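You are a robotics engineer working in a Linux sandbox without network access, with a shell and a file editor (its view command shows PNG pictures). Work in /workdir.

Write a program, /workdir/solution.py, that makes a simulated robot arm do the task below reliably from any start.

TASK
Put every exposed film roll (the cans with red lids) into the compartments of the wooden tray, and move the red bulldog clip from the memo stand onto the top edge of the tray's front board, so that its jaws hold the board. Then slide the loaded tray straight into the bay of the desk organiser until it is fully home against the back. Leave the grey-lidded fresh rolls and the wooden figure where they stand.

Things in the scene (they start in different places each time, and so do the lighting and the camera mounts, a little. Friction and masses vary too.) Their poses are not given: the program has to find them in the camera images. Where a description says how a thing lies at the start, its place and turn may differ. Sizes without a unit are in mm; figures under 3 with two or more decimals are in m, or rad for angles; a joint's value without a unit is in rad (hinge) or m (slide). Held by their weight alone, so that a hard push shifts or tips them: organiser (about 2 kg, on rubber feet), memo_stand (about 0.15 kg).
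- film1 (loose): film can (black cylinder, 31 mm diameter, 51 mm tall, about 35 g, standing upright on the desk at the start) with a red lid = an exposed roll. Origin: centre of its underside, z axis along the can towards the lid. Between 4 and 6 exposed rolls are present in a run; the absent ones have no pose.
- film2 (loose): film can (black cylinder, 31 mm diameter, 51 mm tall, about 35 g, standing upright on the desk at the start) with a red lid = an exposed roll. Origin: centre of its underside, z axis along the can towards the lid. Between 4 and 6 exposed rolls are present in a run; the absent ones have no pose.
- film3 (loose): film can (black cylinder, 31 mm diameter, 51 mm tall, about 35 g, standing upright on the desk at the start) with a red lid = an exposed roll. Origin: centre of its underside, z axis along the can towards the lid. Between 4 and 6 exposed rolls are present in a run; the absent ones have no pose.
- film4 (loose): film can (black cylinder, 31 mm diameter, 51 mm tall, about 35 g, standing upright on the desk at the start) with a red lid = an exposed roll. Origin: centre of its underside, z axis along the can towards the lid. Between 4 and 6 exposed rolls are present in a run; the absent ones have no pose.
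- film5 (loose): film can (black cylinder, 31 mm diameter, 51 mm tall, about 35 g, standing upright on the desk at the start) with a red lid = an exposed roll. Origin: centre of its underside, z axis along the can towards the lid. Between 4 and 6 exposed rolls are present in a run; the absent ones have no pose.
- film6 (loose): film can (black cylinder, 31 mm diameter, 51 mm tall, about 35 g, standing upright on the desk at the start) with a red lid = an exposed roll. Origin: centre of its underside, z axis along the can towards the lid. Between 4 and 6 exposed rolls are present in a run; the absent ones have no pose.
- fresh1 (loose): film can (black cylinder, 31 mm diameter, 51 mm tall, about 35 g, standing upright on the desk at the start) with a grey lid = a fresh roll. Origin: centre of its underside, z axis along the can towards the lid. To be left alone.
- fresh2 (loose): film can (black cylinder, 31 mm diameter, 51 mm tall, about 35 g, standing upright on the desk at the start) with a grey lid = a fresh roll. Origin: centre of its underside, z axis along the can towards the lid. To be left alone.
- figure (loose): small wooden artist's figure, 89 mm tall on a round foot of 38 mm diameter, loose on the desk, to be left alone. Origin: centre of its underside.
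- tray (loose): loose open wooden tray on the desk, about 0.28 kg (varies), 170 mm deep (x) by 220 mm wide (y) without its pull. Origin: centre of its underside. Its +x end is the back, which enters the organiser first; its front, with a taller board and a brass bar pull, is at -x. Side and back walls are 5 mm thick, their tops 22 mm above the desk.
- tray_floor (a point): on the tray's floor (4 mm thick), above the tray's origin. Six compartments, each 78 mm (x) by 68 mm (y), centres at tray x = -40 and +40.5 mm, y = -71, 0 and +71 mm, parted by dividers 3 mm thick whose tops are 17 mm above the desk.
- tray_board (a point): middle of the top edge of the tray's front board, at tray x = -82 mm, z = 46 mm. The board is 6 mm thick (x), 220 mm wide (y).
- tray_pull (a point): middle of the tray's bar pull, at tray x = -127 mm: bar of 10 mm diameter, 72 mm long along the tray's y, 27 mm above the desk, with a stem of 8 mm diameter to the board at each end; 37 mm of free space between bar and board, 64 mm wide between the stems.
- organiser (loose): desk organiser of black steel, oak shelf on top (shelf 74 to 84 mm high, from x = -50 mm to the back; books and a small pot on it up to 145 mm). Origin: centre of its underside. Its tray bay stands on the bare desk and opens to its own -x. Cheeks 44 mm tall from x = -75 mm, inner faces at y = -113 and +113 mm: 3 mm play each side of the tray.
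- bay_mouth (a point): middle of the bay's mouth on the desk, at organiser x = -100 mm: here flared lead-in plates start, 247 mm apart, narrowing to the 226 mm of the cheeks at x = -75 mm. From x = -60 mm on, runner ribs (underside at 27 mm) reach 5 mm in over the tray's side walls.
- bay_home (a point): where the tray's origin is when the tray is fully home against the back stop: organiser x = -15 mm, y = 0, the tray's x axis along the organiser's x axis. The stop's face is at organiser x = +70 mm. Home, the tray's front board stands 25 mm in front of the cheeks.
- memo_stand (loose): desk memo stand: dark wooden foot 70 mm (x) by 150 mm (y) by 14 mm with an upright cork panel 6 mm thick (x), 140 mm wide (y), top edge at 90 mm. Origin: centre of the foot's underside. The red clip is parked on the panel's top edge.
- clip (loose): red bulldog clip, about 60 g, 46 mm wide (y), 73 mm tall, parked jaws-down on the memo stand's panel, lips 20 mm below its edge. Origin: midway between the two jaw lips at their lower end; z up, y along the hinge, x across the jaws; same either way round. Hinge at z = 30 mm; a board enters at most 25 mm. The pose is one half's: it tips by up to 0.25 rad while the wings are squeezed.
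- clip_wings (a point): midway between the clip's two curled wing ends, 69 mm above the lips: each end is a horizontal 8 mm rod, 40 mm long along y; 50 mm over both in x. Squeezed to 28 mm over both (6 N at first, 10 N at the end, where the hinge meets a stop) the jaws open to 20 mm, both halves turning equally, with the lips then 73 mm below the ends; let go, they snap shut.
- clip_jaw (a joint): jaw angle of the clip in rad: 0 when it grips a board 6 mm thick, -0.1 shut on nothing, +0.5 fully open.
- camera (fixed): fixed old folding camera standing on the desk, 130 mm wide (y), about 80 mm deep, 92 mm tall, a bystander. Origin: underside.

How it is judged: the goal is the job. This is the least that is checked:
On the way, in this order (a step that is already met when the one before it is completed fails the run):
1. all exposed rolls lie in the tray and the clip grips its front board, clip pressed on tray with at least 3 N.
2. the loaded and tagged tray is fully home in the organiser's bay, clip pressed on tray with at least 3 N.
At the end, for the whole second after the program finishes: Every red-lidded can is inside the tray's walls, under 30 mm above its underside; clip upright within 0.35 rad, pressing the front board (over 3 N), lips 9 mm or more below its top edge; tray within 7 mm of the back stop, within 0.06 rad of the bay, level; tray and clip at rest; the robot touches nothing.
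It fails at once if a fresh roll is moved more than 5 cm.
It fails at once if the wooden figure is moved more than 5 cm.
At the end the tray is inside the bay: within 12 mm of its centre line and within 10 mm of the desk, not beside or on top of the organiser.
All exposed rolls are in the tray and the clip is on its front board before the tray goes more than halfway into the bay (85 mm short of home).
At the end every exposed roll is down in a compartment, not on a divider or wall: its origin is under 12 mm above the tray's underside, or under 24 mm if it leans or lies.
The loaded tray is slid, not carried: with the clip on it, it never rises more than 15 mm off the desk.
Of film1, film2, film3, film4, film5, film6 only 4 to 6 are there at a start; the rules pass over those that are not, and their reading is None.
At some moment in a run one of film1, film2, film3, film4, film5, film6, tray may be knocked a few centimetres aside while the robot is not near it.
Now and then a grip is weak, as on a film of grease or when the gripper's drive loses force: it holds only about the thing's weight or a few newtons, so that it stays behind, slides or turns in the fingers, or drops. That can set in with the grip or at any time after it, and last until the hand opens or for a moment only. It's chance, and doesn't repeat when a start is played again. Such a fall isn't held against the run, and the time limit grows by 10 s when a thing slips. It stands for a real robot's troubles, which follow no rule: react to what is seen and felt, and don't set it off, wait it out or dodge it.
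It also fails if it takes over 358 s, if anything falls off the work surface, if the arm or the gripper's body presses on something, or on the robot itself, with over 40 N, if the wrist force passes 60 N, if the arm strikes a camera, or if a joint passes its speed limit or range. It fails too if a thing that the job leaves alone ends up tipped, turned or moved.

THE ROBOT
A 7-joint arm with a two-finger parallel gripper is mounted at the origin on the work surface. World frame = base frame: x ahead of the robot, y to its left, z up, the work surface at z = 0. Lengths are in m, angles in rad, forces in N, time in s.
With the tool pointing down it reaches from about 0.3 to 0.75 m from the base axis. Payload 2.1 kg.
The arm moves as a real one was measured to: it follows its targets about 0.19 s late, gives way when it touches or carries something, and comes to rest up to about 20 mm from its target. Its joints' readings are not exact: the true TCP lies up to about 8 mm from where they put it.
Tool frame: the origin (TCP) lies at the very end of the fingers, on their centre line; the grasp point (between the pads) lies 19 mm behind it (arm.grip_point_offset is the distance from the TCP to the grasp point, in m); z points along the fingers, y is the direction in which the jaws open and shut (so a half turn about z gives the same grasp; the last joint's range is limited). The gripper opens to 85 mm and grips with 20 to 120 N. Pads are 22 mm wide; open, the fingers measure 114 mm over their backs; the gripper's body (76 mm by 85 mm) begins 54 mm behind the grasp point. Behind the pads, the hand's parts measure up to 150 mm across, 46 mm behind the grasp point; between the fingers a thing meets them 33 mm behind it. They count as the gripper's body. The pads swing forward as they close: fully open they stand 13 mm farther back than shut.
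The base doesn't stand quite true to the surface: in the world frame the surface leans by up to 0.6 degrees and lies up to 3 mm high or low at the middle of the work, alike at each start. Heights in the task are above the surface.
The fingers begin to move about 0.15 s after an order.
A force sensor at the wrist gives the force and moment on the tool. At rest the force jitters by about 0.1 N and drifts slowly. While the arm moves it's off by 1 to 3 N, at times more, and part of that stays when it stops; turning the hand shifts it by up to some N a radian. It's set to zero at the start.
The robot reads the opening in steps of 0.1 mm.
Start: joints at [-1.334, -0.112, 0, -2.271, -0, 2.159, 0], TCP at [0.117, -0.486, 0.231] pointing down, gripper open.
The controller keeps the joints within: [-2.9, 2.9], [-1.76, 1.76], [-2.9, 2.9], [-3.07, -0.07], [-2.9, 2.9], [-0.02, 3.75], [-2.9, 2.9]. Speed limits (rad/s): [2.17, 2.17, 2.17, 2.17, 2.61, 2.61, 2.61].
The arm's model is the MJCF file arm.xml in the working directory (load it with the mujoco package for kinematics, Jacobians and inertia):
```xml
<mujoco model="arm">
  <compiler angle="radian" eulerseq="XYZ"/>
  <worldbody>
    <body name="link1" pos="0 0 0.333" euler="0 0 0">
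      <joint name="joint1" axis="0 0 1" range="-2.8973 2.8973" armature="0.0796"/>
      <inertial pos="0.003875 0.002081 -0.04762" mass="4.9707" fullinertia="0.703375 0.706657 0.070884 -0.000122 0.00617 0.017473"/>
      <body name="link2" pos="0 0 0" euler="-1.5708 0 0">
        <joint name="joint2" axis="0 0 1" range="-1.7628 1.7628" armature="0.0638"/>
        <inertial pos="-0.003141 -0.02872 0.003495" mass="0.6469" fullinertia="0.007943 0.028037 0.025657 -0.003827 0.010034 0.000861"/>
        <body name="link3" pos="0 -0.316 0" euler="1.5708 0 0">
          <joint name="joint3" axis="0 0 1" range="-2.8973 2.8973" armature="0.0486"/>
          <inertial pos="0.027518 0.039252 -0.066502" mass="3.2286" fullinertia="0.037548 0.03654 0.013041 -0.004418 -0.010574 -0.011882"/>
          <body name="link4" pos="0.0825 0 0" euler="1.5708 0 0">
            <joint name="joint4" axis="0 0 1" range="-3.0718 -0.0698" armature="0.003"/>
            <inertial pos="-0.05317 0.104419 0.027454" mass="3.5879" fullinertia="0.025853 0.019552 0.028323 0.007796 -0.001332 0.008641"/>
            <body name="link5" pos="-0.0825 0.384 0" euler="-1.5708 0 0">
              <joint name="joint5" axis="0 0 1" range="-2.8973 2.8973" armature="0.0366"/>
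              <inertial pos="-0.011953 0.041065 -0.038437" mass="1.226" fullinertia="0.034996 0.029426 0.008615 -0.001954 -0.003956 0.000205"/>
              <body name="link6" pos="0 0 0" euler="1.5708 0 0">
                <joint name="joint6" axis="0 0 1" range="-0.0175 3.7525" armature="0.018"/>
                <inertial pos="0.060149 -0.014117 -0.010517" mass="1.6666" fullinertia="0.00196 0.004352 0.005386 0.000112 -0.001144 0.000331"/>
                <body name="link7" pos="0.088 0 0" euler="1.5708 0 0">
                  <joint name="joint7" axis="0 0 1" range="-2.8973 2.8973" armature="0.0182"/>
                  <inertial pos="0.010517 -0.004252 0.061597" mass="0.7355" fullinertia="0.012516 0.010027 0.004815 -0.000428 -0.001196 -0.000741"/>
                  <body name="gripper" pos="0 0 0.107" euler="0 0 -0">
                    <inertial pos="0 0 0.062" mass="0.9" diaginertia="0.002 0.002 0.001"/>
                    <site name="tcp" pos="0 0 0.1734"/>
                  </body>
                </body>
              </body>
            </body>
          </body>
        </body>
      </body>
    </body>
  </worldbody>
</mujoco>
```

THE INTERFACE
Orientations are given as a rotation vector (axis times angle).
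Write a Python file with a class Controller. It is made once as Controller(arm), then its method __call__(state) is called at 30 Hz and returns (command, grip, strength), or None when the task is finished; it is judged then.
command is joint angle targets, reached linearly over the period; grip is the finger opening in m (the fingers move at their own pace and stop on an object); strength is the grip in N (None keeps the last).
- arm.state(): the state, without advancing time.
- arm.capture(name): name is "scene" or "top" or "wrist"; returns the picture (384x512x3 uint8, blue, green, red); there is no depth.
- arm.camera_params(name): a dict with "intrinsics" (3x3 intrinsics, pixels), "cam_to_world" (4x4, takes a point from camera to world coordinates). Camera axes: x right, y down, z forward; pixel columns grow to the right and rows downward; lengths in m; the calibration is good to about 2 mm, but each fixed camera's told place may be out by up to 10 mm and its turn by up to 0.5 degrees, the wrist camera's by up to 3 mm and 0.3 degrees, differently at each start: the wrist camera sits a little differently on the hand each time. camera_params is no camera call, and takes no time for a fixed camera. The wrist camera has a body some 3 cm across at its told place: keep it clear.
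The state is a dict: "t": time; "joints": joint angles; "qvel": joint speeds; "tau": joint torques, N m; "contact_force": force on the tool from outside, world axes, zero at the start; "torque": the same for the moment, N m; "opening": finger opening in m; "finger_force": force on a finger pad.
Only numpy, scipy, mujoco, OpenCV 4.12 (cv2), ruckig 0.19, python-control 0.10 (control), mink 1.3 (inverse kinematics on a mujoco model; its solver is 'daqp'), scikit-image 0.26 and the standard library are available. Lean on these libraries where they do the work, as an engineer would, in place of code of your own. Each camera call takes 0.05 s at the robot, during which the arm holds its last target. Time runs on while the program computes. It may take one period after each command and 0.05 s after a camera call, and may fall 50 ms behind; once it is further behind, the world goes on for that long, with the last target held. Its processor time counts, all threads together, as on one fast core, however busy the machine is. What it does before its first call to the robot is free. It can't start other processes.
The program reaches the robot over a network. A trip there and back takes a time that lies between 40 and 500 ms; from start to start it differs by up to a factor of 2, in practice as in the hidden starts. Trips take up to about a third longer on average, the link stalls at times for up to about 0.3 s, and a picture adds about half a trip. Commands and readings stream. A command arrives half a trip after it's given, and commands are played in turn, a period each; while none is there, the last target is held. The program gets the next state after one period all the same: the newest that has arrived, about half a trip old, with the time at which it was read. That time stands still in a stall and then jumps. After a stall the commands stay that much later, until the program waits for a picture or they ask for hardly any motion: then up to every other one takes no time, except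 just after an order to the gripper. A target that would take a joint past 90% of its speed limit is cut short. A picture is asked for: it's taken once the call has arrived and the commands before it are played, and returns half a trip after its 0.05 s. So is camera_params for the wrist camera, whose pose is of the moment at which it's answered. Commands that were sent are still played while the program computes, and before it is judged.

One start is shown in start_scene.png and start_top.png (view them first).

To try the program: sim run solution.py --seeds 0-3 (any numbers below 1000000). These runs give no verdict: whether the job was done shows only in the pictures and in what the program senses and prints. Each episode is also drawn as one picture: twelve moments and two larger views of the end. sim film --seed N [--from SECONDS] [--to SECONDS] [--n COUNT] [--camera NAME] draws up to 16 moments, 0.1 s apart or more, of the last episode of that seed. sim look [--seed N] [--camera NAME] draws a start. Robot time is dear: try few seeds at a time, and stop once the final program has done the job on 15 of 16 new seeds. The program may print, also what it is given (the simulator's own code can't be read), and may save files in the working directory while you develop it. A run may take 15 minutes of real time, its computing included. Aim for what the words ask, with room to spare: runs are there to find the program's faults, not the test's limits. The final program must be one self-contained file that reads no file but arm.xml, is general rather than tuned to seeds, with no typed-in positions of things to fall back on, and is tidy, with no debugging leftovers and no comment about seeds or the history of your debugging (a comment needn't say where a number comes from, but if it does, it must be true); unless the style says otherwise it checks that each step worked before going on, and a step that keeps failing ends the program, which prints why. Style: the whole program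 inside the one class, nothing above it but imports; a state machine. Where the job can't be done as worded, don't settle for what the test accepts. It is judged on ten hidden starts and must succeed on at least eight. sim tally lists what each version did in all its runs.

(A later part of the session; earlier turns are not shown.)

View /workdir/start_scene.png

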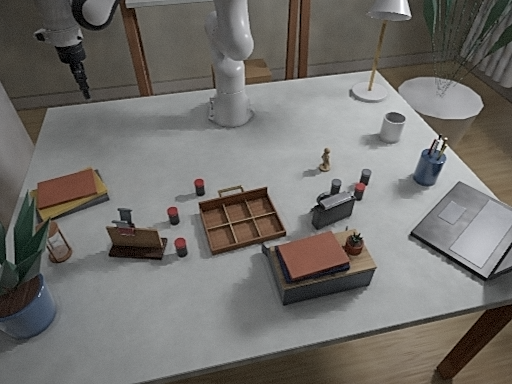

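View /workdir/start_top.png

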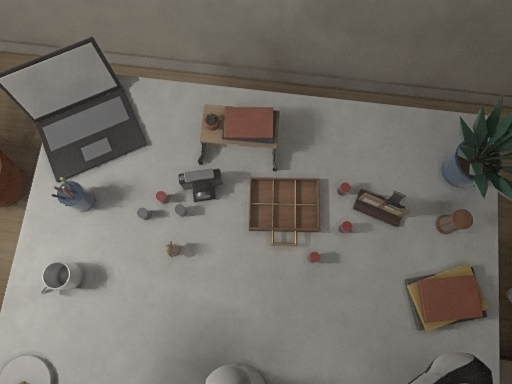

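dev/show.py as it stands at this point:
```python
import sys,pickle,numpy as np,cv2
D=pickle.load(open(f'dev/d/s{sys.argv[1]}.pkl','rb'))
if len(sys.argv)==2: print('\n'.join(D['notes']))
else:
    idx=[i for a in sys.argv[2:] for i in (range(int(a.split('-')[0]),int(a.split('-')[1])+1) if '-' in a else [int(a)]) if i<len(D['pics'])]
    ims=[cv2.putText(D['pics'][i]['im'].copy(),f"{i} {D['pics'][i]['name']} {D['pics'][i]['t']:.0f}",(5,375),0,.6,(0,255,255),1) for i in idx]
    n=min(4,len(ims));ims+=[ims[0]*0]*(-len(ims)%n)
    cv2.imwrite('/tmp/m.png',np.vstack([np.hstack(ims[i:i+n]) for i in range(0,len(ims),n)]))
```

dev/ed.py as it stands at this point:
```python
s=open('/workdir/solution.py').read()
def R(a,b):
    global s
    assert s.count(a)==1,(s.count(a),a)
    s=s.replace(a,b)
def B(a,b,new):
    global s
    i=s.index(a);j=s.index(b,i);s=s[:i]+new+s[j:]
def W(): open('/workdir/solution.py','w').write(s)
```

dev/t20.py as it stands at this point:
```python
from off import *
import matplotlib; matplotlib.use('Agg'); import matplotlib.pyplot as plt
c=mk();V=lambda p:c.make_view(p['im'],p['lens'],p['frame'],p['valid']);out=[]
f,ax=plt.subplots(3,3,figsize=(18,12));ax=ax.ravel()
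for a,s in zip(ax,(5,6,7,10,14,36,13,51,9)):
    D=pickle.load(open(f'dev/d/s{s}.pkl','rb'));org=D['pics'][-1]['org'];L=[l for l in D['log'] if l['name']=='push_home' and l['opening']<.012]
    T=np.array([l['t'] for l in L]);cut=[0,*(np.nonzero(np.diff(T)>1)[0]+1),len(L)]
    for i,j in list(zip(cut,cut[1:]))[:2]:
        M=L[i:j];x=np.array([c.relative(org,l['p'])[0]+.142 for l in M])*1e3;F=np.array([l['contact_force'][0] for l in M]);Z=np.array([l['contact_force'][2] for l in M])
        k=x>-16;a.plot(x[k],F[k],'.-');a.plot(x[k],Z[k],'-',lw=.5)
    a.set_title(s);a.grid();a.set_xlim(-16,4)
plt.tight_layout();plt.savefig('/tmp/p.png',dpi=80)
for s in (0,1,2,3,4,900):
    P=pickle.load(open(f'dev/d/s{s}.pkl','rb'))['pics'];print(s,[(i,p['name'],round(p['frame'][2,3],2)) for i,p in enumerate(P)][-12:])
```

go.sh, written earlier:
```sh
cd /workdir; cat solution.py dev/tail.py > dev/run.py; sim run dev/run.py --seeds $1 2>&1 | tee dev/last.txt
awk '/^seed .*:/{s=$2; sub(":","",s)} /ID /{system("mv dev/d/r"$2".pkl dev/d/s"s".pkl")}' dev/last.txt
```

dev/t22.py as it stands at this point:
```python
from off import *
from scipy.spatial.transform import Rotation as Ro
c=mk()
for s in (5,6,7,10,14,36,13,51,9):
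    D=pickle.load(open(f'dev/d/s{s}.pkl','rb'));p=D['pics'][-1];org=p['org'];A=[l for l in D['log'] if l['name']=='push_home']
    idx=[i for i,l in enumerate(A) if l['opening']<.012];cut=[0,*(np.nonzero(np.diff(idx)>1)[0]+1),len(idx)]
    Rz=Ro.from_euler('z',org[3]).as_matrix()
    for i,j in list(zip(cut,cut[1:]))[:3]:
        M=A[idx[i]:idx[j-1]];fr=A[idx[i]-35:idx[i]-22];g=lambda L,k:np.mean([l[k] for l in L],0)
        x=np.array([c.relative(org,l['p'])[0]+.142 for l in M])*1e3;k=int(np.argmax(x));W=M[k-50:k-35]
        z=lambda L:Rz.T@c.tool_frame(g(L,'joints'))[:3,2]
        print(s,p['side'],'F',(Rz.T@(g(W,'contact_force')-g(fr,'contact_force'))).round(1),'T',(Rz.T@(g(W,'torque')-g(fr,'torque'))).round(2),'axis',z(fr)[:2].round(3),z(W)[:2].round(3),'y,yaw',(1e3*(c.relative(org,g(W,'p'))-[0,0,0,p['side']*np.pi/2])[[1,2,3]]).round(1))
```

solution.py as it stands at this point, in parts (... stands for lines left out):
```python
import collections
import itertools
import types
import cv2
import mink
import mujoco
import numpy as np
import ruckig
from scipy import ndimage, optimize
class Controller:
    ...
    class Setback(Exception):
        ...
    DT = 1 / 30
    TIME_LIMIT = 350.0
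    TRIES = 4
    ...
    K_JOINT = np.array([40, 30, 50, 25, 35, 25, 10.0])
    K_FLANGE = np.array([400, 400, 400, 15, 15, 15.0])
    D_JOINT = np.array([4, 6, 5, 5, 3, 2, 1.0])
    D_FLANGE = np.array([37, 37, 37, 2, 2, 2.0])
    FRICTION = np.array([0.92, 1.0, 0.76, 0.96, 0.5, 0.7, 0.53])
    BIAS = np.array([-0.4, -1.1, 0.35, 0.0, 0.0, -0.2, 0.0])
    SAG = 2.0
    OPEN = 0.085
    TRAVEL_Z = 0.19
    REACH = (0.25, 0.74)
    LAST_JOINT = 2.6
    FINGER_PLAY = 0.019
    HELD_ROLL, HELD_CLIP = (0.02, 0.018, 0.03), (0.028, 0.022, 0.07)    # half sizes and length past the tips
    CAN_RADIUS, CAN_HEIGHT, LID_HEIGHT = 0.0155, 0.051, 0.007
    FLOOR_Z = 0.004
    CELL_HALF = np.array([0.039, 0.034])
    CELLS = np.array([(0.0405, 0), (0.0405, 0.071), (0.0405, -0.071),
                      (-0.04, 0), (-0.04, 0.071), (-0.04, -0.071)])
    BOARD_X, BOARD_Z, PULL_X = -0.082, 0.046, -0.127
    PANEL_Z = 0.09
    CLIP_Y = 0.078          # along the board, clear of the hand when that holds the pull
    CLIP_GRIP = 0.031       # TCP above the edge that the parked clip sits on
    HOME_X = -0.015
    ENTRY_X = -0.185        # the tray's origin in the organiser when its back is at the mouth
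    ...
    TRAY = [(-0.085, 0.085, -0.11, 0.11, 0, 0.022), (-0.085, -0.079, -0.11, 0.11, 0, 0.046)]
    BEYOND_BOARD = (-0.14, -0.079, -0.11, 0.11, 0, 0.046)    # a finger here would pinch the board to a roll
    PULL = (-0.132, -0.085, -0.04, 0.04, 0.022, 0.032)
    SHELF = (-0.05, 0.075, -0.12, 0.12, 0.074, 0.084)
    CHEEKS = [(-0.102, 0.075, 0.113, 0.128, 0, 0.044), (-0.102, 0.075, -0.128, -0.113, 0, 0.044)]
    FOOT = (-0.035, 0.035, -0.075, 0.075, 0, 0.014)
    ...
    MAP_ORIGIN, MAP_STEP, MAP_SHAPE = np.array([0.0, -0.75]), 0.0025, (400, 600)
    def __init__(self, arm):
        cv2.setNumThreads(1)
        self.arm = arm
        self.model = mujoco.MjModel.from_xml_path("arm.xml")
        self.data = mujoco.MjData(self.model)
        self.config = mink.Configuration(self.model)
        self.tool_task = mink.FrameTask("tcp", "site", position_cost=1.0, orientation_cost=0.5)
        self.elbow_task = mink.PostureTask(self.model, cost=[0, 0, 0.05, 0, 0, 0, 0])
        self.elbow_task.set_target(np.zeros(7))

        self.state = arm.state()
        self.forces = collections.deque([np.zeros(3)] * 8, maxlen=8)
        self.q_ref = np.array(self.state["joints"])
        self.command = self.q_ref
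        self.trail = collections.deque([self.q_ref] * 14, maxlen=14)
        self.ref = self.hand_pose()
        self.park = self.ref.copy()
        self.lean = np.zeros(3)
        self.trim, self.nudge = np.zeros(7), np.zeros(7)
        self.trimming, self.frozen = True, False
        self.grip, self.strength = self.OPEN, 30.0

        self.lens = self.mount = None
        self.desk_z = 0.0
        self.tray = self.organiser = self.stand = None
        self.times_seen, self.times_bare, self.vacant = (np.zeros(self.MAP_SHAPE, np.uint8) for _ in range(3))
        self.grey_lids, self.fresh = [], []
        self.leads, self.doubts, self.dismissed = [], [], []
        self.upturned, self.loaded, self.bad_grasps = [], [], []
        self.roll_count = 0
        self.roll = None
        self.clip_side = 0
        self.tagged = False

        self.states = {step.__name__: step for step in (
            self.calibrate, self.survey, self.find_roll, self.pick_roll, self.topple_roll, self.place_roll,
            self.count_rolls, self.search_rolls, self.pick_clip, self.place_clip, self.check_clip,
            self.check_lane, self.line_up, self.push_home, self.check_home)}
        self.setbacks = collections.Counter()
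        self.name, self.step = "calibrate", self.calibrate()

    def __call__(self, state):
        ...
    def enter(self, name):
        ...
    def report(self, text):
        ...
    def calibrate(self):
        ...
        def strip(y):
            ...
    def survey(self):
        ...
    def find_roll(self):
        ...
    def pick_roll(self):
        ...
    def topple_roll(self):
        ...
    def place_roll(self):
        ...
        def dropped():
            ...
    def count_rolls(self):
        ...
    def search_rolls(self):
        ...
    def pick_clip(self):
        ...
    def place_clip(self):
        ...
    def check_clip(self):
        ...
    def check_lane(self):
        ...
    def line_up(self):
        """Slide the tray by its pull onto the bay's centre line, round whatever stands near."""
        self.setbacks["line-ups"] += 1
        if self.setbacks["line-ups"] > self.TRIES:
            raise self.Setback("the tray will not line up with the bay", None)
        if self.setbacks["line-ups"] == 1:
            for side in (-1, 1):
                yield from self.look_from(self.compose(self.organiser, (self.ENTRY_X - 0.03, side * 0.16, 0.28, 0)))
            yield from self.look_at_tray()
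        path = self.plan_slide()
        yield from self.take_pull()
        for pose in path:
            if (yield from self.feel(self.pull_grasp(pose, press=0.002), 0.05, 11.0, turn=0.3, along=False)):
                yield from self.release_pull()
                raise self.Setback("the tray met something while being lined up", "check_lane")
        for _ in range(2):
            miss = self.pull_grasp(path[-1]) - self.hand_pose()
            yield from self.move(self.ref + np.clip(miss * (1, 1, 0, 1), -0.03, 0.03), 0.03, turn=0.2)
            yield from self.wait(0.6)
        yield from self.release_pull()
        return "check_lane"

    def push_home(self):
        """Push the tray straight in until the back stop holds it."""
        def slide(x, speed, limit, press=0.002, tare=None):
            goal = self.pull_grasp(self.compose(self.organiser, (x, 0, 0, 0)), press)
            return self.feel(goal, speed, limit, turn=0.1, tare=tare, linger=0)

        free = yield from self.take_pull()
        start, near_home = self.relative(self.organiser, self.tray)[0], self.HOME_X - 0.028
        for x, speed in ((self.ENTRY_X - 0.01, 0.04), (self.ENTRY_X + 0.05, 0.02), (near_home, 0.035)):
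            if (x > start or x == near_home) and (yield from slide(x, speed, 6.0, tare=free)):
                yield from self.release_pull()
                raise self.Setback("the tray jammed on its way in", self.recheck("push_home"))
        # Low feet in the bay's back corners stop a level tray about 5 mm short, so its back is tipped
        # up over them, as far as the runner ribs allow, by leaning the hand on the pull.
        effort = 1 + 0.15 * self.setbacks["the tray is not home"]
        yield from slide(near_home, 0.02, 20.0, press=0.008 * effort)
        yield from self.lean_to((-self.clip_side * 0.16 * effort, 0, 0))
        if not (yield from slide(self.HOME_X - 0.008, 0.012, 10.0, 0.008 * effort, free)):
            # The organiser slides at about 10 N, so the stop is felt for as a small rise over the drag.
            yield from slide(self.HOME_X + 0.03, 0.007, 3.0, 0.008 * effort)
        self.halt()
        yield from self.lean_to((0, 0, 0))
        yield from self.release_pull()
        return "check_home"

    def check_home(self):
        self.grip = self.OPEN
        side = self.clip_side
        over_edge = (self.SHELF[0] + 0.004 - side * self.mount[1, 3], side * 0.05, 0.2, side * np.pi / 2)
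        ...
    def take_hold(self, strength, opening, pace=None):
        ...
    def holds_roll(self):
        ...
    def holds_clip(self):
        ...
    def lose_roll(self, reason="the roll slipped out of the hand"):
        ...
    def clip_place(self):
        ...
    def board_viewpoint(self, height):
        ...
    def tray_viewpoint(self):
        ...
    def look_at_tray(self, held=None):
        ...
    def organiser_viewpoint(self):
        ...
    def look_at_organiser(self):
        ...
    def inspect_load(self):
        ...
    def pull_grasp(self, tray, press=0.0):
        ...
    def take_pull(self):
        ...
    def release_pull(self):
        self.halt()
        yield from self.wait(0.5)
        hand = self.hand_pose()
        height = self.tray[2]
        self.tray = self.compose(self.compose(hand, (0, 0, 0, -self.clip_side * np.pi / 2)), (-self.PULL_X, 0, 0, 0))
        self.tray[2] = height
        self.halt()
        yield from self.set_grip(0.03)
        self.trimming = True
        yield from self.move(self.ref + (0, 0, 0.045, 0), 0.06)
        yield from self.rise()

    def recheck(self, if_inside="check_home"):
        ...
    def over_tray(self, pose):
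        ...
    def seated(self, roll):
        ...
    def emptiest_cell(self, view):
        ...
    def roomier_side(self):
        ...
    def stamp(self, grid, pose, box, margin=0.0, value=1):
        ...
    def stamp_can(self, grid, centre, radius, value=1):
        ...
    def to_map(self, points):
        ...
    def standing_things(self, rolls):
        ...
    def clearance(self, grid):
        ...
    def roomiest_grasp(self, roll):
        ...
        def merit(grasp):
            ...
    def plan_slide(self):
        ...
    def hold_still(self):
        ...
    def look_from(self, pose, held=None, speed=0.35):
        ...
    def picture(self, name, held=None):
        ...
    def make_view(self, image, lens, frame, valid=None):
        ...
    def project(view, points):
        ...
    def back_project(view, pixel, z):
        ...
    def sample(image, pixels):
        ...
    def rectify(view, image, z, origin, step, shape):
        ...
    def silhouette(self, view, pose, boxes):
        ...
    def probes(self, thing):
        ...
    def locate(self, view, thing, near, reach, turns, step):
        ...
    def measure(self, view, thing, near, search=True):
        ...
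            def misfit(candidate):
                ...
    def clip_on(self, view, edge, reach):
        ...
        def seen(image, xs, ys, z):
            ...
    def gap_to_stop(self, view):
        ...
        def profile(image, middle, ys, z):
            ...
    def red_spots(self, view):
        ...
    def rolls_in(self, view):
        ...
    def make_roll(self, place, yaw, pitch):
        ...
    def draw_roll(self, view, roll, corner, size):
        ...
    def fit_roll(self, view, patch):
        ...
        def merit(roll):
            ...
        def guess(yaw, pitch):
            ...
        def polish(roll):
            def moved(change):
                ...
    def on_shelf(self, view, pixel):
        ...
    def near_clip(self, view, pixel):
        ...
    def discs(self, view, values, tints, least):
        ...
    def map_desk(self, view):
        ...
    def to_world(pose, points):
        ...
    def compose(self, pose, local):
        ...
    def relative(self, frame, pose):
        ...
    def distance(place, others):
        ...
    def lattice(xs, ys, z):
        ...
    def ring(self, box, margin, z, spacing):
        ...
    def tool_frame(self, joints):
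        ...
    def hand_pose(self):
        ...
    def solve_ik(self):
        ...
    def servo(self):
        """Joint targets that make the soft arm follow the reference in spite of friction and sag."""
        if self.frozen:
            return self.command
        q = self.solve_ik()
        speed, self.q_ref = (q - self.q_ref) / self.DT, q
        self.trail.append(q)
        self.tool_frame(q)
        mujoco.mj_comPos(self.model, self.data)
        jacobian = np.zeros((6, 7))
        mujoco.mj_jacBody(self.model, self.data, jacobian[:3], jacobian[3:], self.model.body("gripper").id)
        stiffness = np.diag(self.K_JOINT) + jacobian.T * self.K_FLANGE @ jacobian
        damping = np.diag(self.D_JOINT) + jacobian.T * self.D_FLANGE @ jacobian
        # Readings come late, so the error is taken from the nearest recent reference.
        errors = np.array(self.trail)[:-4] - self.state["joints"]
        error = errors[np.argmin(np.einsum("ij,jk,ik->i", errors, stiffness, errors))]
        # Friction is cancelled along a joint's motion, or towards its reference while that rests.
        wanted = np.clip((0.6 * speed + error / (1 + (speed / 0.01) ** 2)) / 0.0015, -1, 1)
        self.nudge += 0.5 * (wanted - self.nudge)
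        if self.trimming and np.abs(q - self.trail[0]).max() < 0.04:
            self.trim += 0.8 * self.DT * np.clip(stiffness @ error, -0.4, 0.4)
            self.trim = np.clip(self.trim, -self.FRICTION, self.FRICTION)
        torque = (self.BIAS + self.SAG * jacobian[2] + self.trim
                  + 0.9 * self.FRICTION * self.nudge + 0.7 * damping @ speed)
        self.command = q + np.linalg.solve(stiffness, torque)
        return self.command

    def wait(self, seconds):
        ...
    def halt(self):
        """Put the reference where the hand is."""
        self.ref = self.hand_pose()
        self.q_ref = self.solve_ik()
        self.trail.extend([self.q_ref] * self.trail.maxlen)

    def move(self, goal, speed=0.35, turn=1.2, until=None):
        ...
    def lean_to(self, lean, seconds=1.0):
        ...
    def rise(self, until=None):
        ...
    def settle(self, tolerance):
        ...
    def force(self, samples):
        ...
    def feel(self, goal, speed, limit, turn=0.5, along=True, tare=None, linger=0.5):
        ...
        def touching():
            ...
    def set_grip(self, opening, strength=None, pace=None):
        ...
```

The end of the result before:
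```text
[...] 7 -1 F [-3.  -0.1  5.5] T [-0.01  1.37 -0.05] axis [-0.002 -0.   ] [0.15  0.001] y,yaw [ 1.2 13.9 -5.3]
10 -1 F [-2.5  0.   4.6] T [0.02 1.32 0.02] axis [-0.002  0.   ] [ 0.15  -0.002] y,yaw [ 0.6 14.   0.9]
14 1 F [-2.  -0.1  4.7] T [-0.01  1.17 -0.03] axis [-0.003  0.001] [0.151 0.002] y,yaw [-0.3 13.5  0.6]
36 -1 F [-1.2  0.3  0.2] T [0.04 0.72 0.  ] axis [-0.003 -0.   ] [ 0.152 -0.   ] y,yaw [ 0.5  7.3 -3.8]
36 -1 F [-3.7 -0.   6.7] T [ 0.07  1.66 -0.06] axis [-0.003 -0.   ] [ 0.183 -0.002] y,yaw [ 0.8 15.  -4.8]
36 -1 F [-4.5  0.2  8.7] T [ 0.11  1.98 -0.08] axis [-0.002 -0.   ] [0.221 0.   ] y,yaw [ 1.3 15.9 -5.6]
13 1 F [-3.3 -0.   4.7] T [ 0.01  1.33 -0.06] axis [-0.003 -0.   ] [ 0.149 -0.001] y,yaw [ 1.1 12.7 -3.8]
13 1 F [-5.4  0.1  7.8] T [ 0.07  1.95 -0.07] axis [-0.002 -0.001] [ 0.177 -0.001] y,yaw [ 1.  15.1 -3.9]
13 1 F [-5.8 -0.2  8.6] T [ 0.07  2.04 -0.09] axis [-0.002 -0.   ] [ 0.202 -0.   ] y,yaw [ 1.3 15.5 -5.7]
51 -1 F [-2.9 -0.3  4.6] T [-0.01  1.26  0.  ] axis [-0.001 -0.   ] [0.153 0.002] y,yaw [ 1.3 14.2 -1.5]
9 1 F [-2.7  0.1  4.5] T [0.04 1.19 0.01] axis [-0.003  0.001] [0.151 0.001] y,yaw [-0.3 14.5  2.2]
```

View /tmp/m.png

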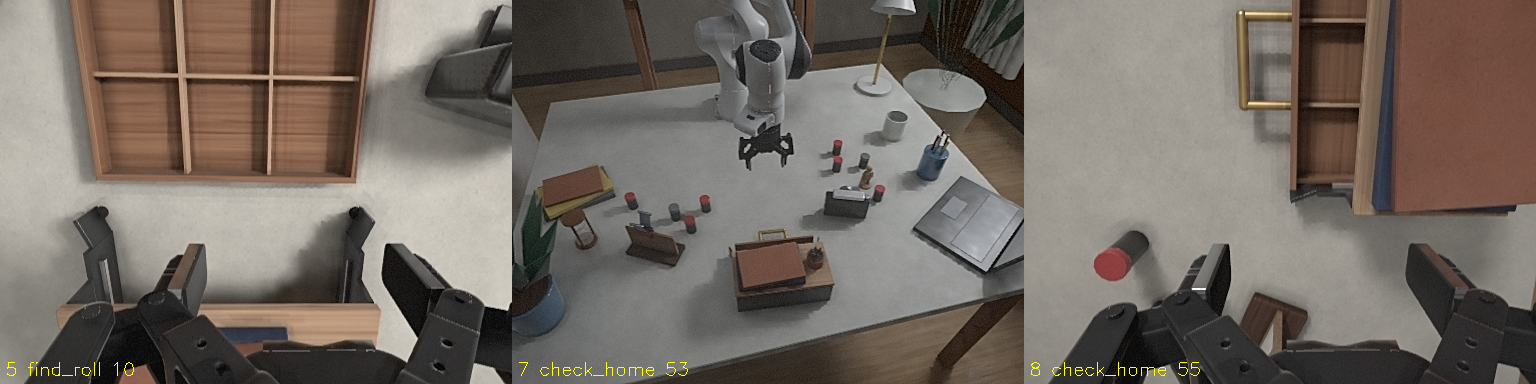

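```bash
cd /workdir && python - <<'EOF'
import pickle,cv2,numpy as np
P=pickle.load(open('dev/d/s13.pkl','rb'))['pics']
ims=[P[i]['im'] for i in (30,31,33,34,35,36)]
cv2.imwrite('/tmp/m.png',cv2.resize(np.vstack([np.hstack(ims[:3]),np.hstack(ims[3:])]),None,fx=1.3,fy=1.3,interpolation=cv2.INTER_CUBIC))
EOF
```

View /tmp/m.png

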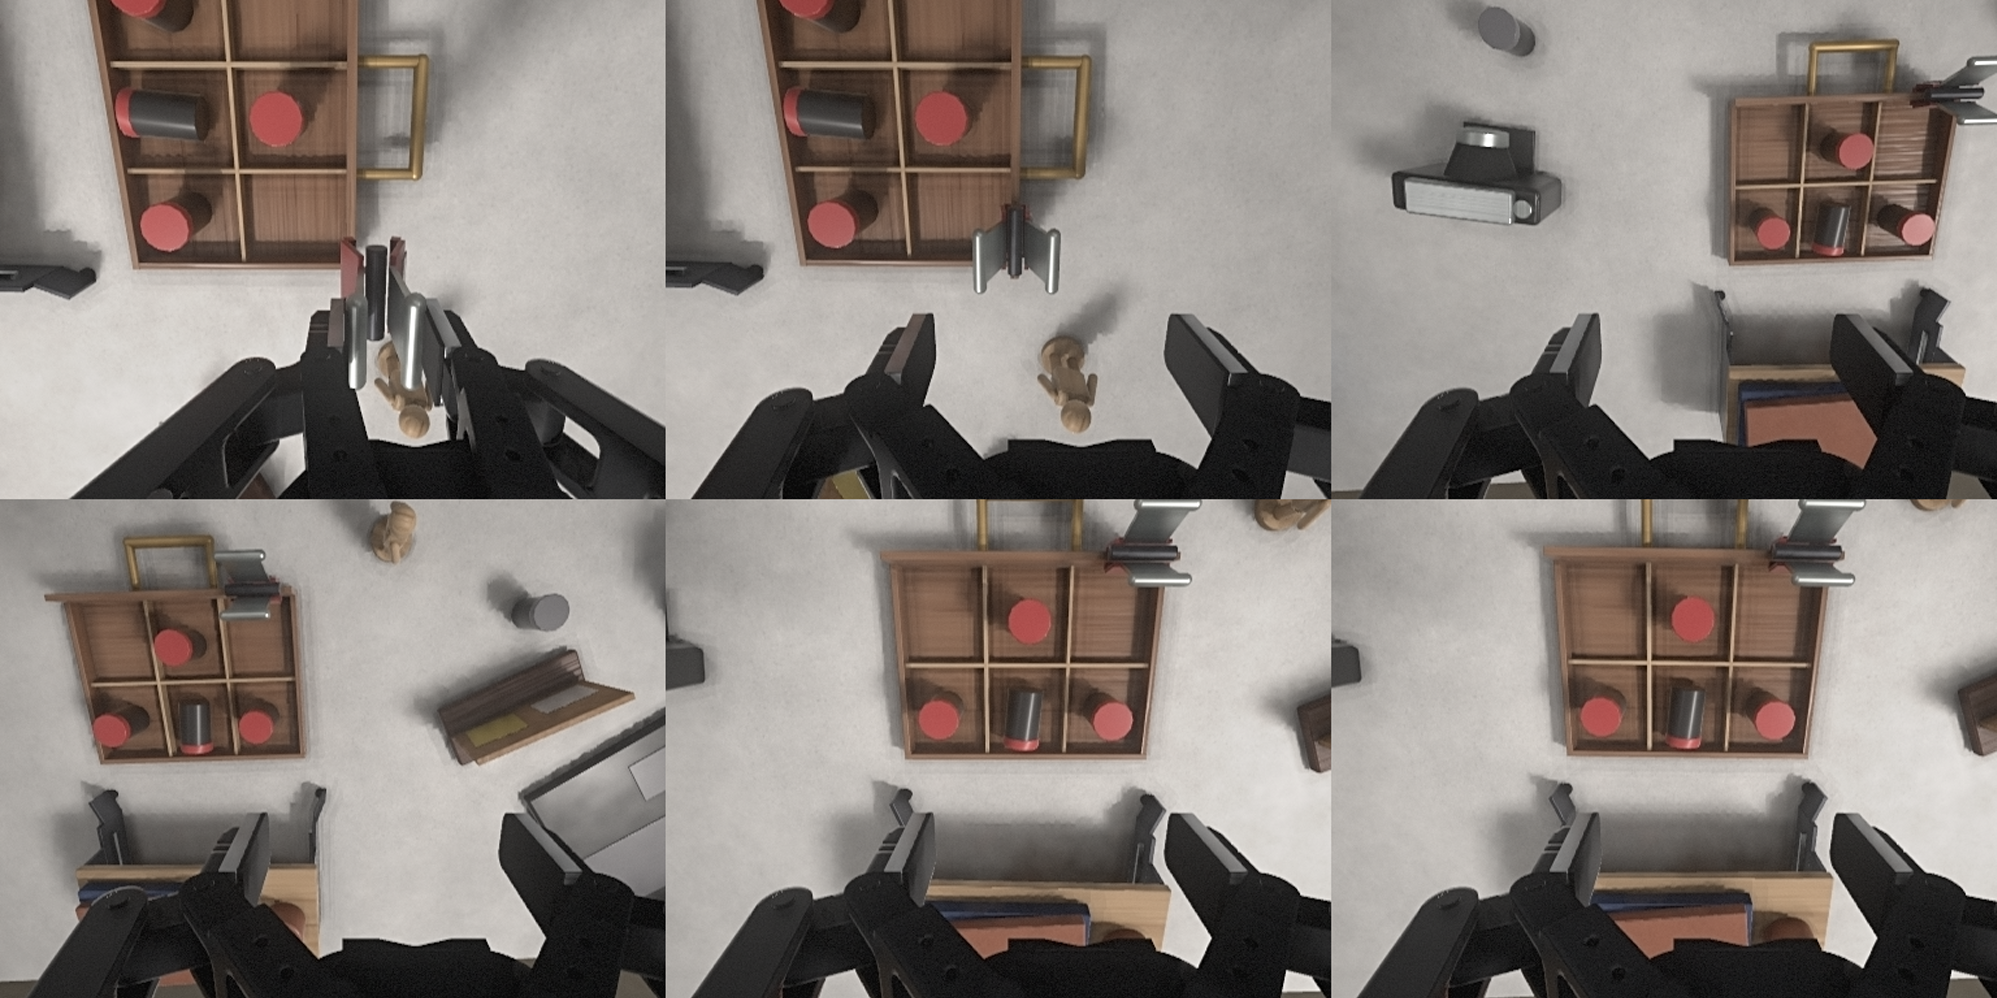

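```bash
cd /workdir && cat > dev/x4.py <<'EOF'

_B2=Controller
class Controller(_B2):
    def find_roll(s):
        s.clip_side=1; s.roll_count=0; s.leads=[]
        yield
        return 'check_lane'
    def inspect_load(s):
        yield from s.look_at_tray()
    def check_home(s):
        try: yield from super().check_home()
        except s.Setback: pass
    def lean_to(s,lean,seconds=1.0):
        if s.name=='push_home' and not np.any(lean):
            h=s.compose(s.ref,(0,0,-.008,0));L=s.lean.copy();o=s.organiser[3]
            def go(tag,dx,dy,dyaw,dl):
                a=s.lean.copy();r=s.ref.copy();g=h+np.r_[s.to_world((0,0,0,o),(dx,dy,0)),dyaw]
                for u in np.linspace(0,1,22): s.lean=a+(L+dl-a)*u; s.ref=r+(g-r)*u; yield
                yield from s.wait(.9)
                s.note('wiggle',tag,1e3*(s.relative(s.organiser,s.hand_pose())+[.142,0,0,-np.pi/2]),s.force(8).round(1),np.array(s.state['torque']).round(2))
            Z=np.zeros(3)
            yield from go('push',.013,0,0,Z)
            yield from go('push+',.017,0,0,Z)
            for tag,dy,dw,dl in (('y+',.008,0,Z),('y-',-.008,0,Z),('yaw+',0,.04,Z),('yaw-',0,-.04,Z),('roll+',0,0,np.array([0,.04,0])),('roll-',0,0,np.array([0,-.04,0])),('mid',0,0,Z)):
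                yield from go(tag,.013,dy,dw,dl)
            s.halt(); s.ref=s.ref+np.r_[s.to_world((0,0,0,o),(.006,0,0)),0]
        yield from super().lean_to(lean,seconds)
EOF
cp dev/d/s13.pkl dev/d/s913.pkl; sh dev/go.sh 13 dev/x4.py; python dev/show.py 13 | tail -18
```

```text
seed 13: ran (74.48 s, 0.82 s of it while the program computed)
  peaks (forces smoothed over 0.04 s; joint_speed as a share of its limit): {'wrist_N': 12.97, 'joint_speed': 0.53}
  printed:
    ID 11c9721c
       8.2 s  survey: 4 exposed rolls to load
      10.1 s  check_lane: the tray is -16.9 mm and 0.115 rad off the bay's line
      34.0 s  check_lane: the tray is -0.6 mm and -0.002 rad off the bay's line
      72.8 s  check_home: the tray is 7.5 mm from the back stop
seed 13 drawn, picture: /workdir/pics/film_31_13.png
1 run
39.9 [9] push_home feel False [-0.0002 -0.0001 -0.0002 -0.0017]
41.1 [9] push_home grip (0.0, 110.0, 0.05) 0.0062 107.6
41.6 [9] push_home feel False [-0.0061  0.0001  0.0021 -0.003 ]
44.8 [9] push_home feel False [-0.0068  0.0012  0.0018 -0.0009]
47.6 [9] push_home feel False [-0.0098  0.0013  0.0016 -0.0009]
48.1 [9] push_home feel False [-0.0009  0.0005  0.0075 -0.001 ]
50.9 [9] push_home feel False [-0.0039  0.0018  0.0069 -0.0029]
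52.3 [9] push_home feel True [-0.0365  0.0032  0.007  -0.0004]
54.0 [9] push_home wiggle push [-5.5263 -1.0289 12.4629  1.2368] [-5.4 -1.4  7.7] [-0.19  2.22  0.16]
55.6 [9] push_home wiggle push+ [-5.3256 -1.0249 12.0778  1.705 ] [-6.9 -1.1  8.2] [-0.08  2.58  0.16]
57.2 [9] push_home wiggle y+ [-5.4334 -0.3572 12.0502 -0.0359] [-4.4 -5.1  6.9] [-1.09  1.96  0.08]
58.9 [9] push_home wiggle y- [-5.244  -1.6709 12.0461  4.6643] [-5.6  1.6  7.6] [0.63 2.26 0.24]
60.5 [9] push_home wiggle yaw+ [-5.3718 -1.3887 11.9045 29.2905] [-3.6 -1.7  6.4] [-0.23  1.77 -0.15]
62.1 [9] push_home wiggle yaw- [ -5.3484  -1.2929  11.7433 -25.4132] [-3.8 -1.   6.3] [-0.05  1.81  0.5 ]
63.8 [9] push_home wiggle roll+ [-5.3349 -0.1024 10.8576  5.6484] [-3.5 -1.5  5.8] [-0.19  1.8   0.23]
65.4 [9] push_home wiggle roll- [-5.0135 -1.1874  9.5137 -2.671 ] [-3.4 -0.9  5.3] [-0.    1.76  0.13]
67.0 [9] push_home wiggle mid [-5.0588 -0.4002  8.9947  1.9616] [-3.8 -0.9  5. ] [-0.14  1.88  0.15]
69.2 [9] push_home grip (0.03,) 0.03 0.0
```

```bash
cd /workdir && cp dev/d/s13.pkl dev/d/s914.pkl; cat > dev/x5.py <<'EOF'

_B2=Controller
class Controller(_B2):
    def find_roll(s):
        yield from s.move(s.compose(s.organiser,(-.14,0,.16,0)))
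        yield from s.lean_to(np.array([0,.75,0]),2.5)
        for y in (0,.07,-.07):
            yield from s.move(s.compose(s.organiser,(-.105,y,.075,0)),.1)
            yield from s.settle(.004)
            yield from s.picture('wrist')
EOF
sh dev/go.sh 13 dev/x5.py;  python - <<'EOF'
import pickle,cv2,numpy as np
P=pickle.load(open('dev/d/s13.pkl','rb'))['pics']
ims=[np.uint8(255*(p['im'][:260]/255)**.55) for p in P[-3:]]
cv2.imwrite('/tmp/m.png',cv2.resize(np.vstack(ims),None,fx=2.5,fy=2.5,interpolation=cv2.INTER_CUBIC))
EOF
```

View /tmp/m.png

```text
seed 13: ran (19.61 s, 0.35 s of it while the program computed)
  peaks (forces smoothed over 0.04 s; joint_speed as a share of its limit): {'wrist_N': 1.59, 'joint_speed': 0.9}
  printed:
    ID ef2986b8
       8.1 s  survey: 4 exposed rolls to load
seed 13 drawn, picture: /workdir/pics/film_32_13.png
1 run
```

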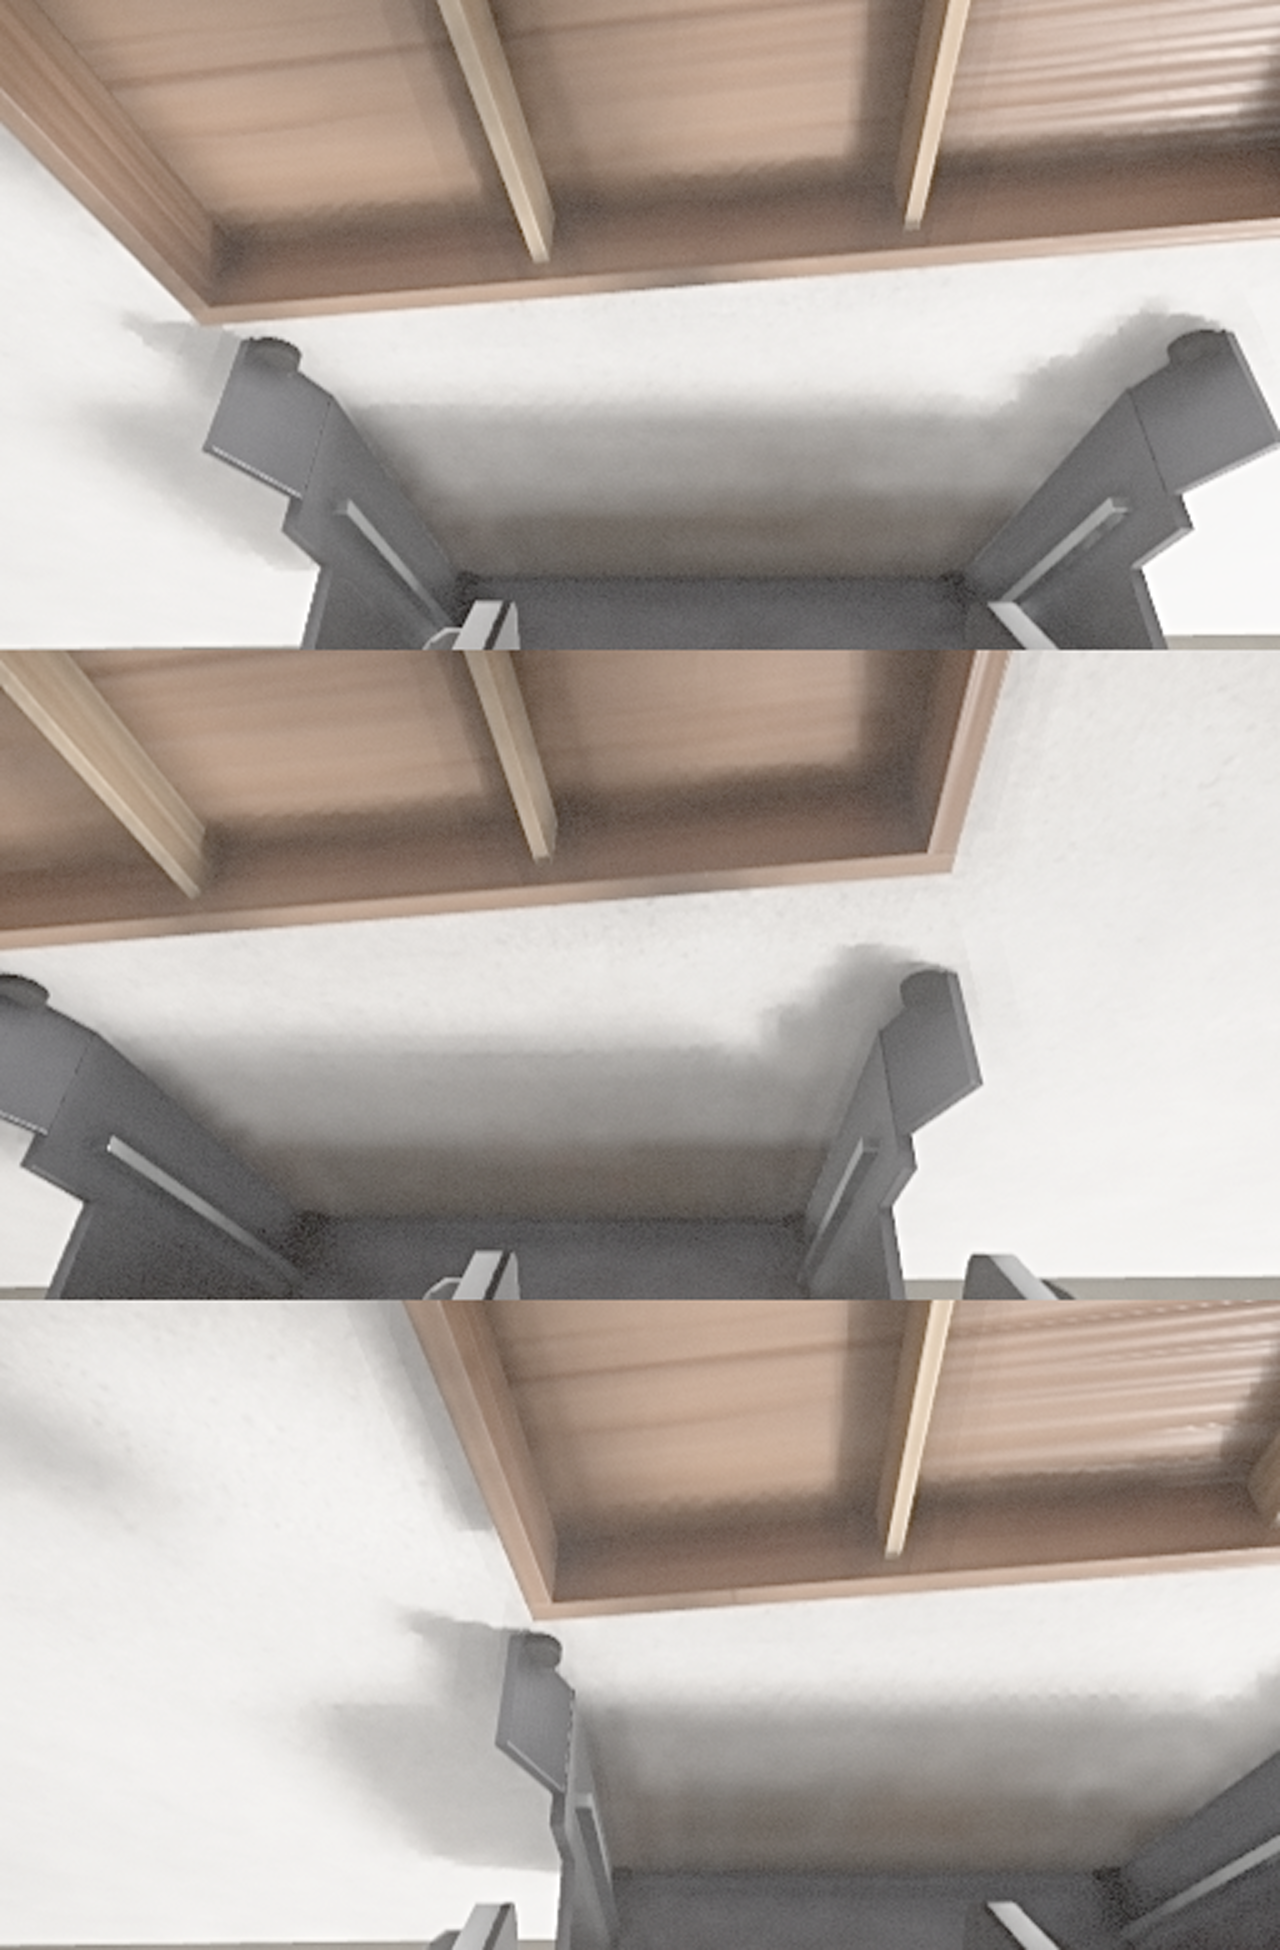

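```bash
cd /workdir && cat > /tmp/e.py <<'EOF'
import sys;sys.path.insert(0,'dev')
from ed import *
B("        # Low feet in the bay's","        yield from self.release_pull()\n        return \"check_home\"","""        # Low feet in the bay's back corners stop a level tray about 5 mm short, so its back is tipped
        # up over them, as far as the runner ribs allow, by leaning the hand on the pull. The lean keeps
        # growing, or the drag would bend the wrist back and let the tray sink.
        effort = 1 + 0.15 * self.setbacks["the tray is not home"]
        press, backwards = 0.008 * effort, np.array([-self.clip_side, 0, 0])
        yield from slide(near_home, 0.02, 20.0, press)
        yield from self.lean_to(0.09 * backwards, 0.7)
        self.lean_rate = 0.04 * effort * backwards
        if not (yield from slide(self.HOME_X - 0.008, 0.012, 10.0, press, free)):
            # The organiser slides at about 10 N, so the stop is felt for as a small rise over the drag.
            yield from slide(self.HOME_X + 0.025, 0.007, 3.0, press)
        # A light push keeps the tray on the stop while the hand straightens.
        self.halt()
        self.ref[:3] += self.to_world((0, 0, 0, self.organiser[3]), (0.004, 0, 0))
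        yield from self.set_grip(0.0, 20.0)
        yield from self.lean_to((0, 0, 0), 1.5)
""")
R("        self.lean = np.zeros(3)\n","        self.lean, self.lean_rate = np.zeros(3), np.zeros(3)\n")
R("""        q = self.solve_ik()
        speed,""","""        self.lean = self.lean + self.lean_rate * self.DT
        q = self.solve_ik()
        speed,""")
R("""        self.ref = self.hand_pose()
        self.q_ref = self.solve_ik()
""","""        self.ref, self.lean_rate = self.hand_pose(), np.zeros(3)
        self.q_ref = self.solve_ik()
""")
R("""        self.halt()
        self.ref[:3] += self.to_world((0, 0, 0, self.organiser[3]), (0.004, 0, 0))
""","""        self.halt()
        yield from self.move(self.ref + np.r_[self.to_world((0, 0, 0, self.organiser[3]), (0.004, 0, 0)), 0], 0.03)
""")
W()
EOF
python /tmp/e.py; sh dev/go.sh 13,36; python dev/show.py 13 | tail -8; python dev/show.py 36 | tail -8; sed -i 's/(5,6,7,10,14,36,13,51,9)/(13,36,913)/' dev/t20.py dev/t22.py; python dev/t22.py; python dev/t20.py >/dev/null
```

View /tmp/p.png

```text
seed 13: ran (206.53 s, 4.33 s of it while the program computed)
  peaks (forces smoothed over 0.04 s; joint_speed as a share of its limit): {'wrist_N': 14.98, 'joint_speed': 0.56}
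  printed:
    ID 45713562
       8.1 s  survey: 4 exposed rolls to load
      28.8 s  place_roll: 1 in the tray
      49.6 s  place_roll: 2 in the tray
      71.9 s  place_roll: 3 in the tray
      95.6 s  place_roll: 3 in the tray
     117.5 s  place_roll: 4 in the tray
     149.9 s  check_clip: the clip is on the front board
     152.6 s  check_lane: the tray is -13.9 mm and 0.109 rad off the bay's line
     176.5 s  check_lane: the tray is -1.9 mm and -0.010 rad off the bay's line
     203.1 s  check_home: the tray is 3.2 mm from the back stop
     204.6 s  check_home: done
seed 36: ran (212.39 s, 3.59 s of it while the program computed)
  peaks (forces smoothed over 0.04 s; joint_speed as a share of its limit): {'wrist_N': 14.7, 'joint_speed': 0.66}
  printed:
    ID 801c19af
       8.1 s  survey: 5 exposed rolls to load
      28.6 s  place_roll: 1 in the tray
      49.3 s  place_roll: 2 in the tray
      71.2 s  place_roll: 3 in the tray
      92.9 s  place_roll: 4 in the tray
     114.6 s  place_roll: 5 in the tray
     153.2 s  check_clip: the clip is on the front board
     155.9 s  check_lane: the tray is -8.6 mm and 0.402 rad off the bay's line
     182.3 s  check_lane: the tray is -2.1 mm and -0.011 rad off the bay's line
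     209.0 s  check_home: the tray is 2.1 mm from the back stop
     210.5 s  check_home: done
seed 13 drawn, picture: /workdir/pics/film_34_13.png
seed 36 drawn, picture: /workdir/pics/film_34_36.png
2 run
188.1 [36] push_home feel False [-0.0067  0.0014  0.0024 -0.0003]
191.0 [36] push_home feel False [-0.0087  0.0014  0.0022 -0.0005]
191.4 [36] push_home feel False [-0.0017  0.0009  0.0081 -0.0005]
194.0 [36] push_home feel False [-0.007   0.002   0.0069 -0.0012]
195.9 [36] push_home feel True [-0.0279  0.0036  0.0069 -0.0035]
196.7 [36] push_home grip (0.0, 20.0) 0.0062 108.4
199.5 [36] push_home grip (0.03,) 0.03 0.0
204.6 [38] check_home clip [ 0.693   0.1185  0.0509 -0.0782] None
193.8 [37] push_home feel False [-0.0074  0.0011  0.0024 -0.0021]
196.7 [37] push_home feel False [-0.0105  0.0011  0.0021 -0.0022]
197.2 [37] push_home feel False [-0.0006  0.0006  0.0081 -0.0023]
199.7 [37] push_home feel False [-0.0065  0.0014  0.0068 -0.0012]
201.7 [37] push_home feel True [-0.0261  0.0019  0.0069 -0.0028]
202.5 [37] push_home grip (0.0, 20.0) 0.0063 108.3
205.2 [37] push_home grip (0.03,) 0.03 0.0
210.5 [39] check_home clip [ 0.6545 -0.0352  0.0489 -0.0423] None
13 1 F [-5.   0.2  6.5] T [ 0.03  1.87 -0.06] axis [-0.003 -0.001] [ 0.195 -0.   ] y,yaw [ 1.5 13.1 -3.4]
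36 -1 F [-3.   0.5  5.2] T [ 0.05  1.51 -0.04] axis [-0.002 -0.   ] [0.183 0.   ] y,yaw [ 1.  14.  -2.4]
913 1 F [-3.3 -0.   4.7] T [ 0.01  1.33 -0.06] axis [-0.003 -0.   ] [ 0.149 -0.001] y,yaw [ 1.1 12.7 -3.8]
913 1 F [-5.4  0.1  7.8] T [ 0.07  1.95 -0.07] axis [-0.002 -0.001] [ 0.177 -0.001] y,yaw [ 1.  15.1 -3.9]
913 1 F [-5.8 -0.2  8.6] T [ 0.07  2.04 -0.09] axis [-0.002 -0.   ] [ 0.202 -0.   ] y,yaw [ 1.3 15.5 -5.7]
```

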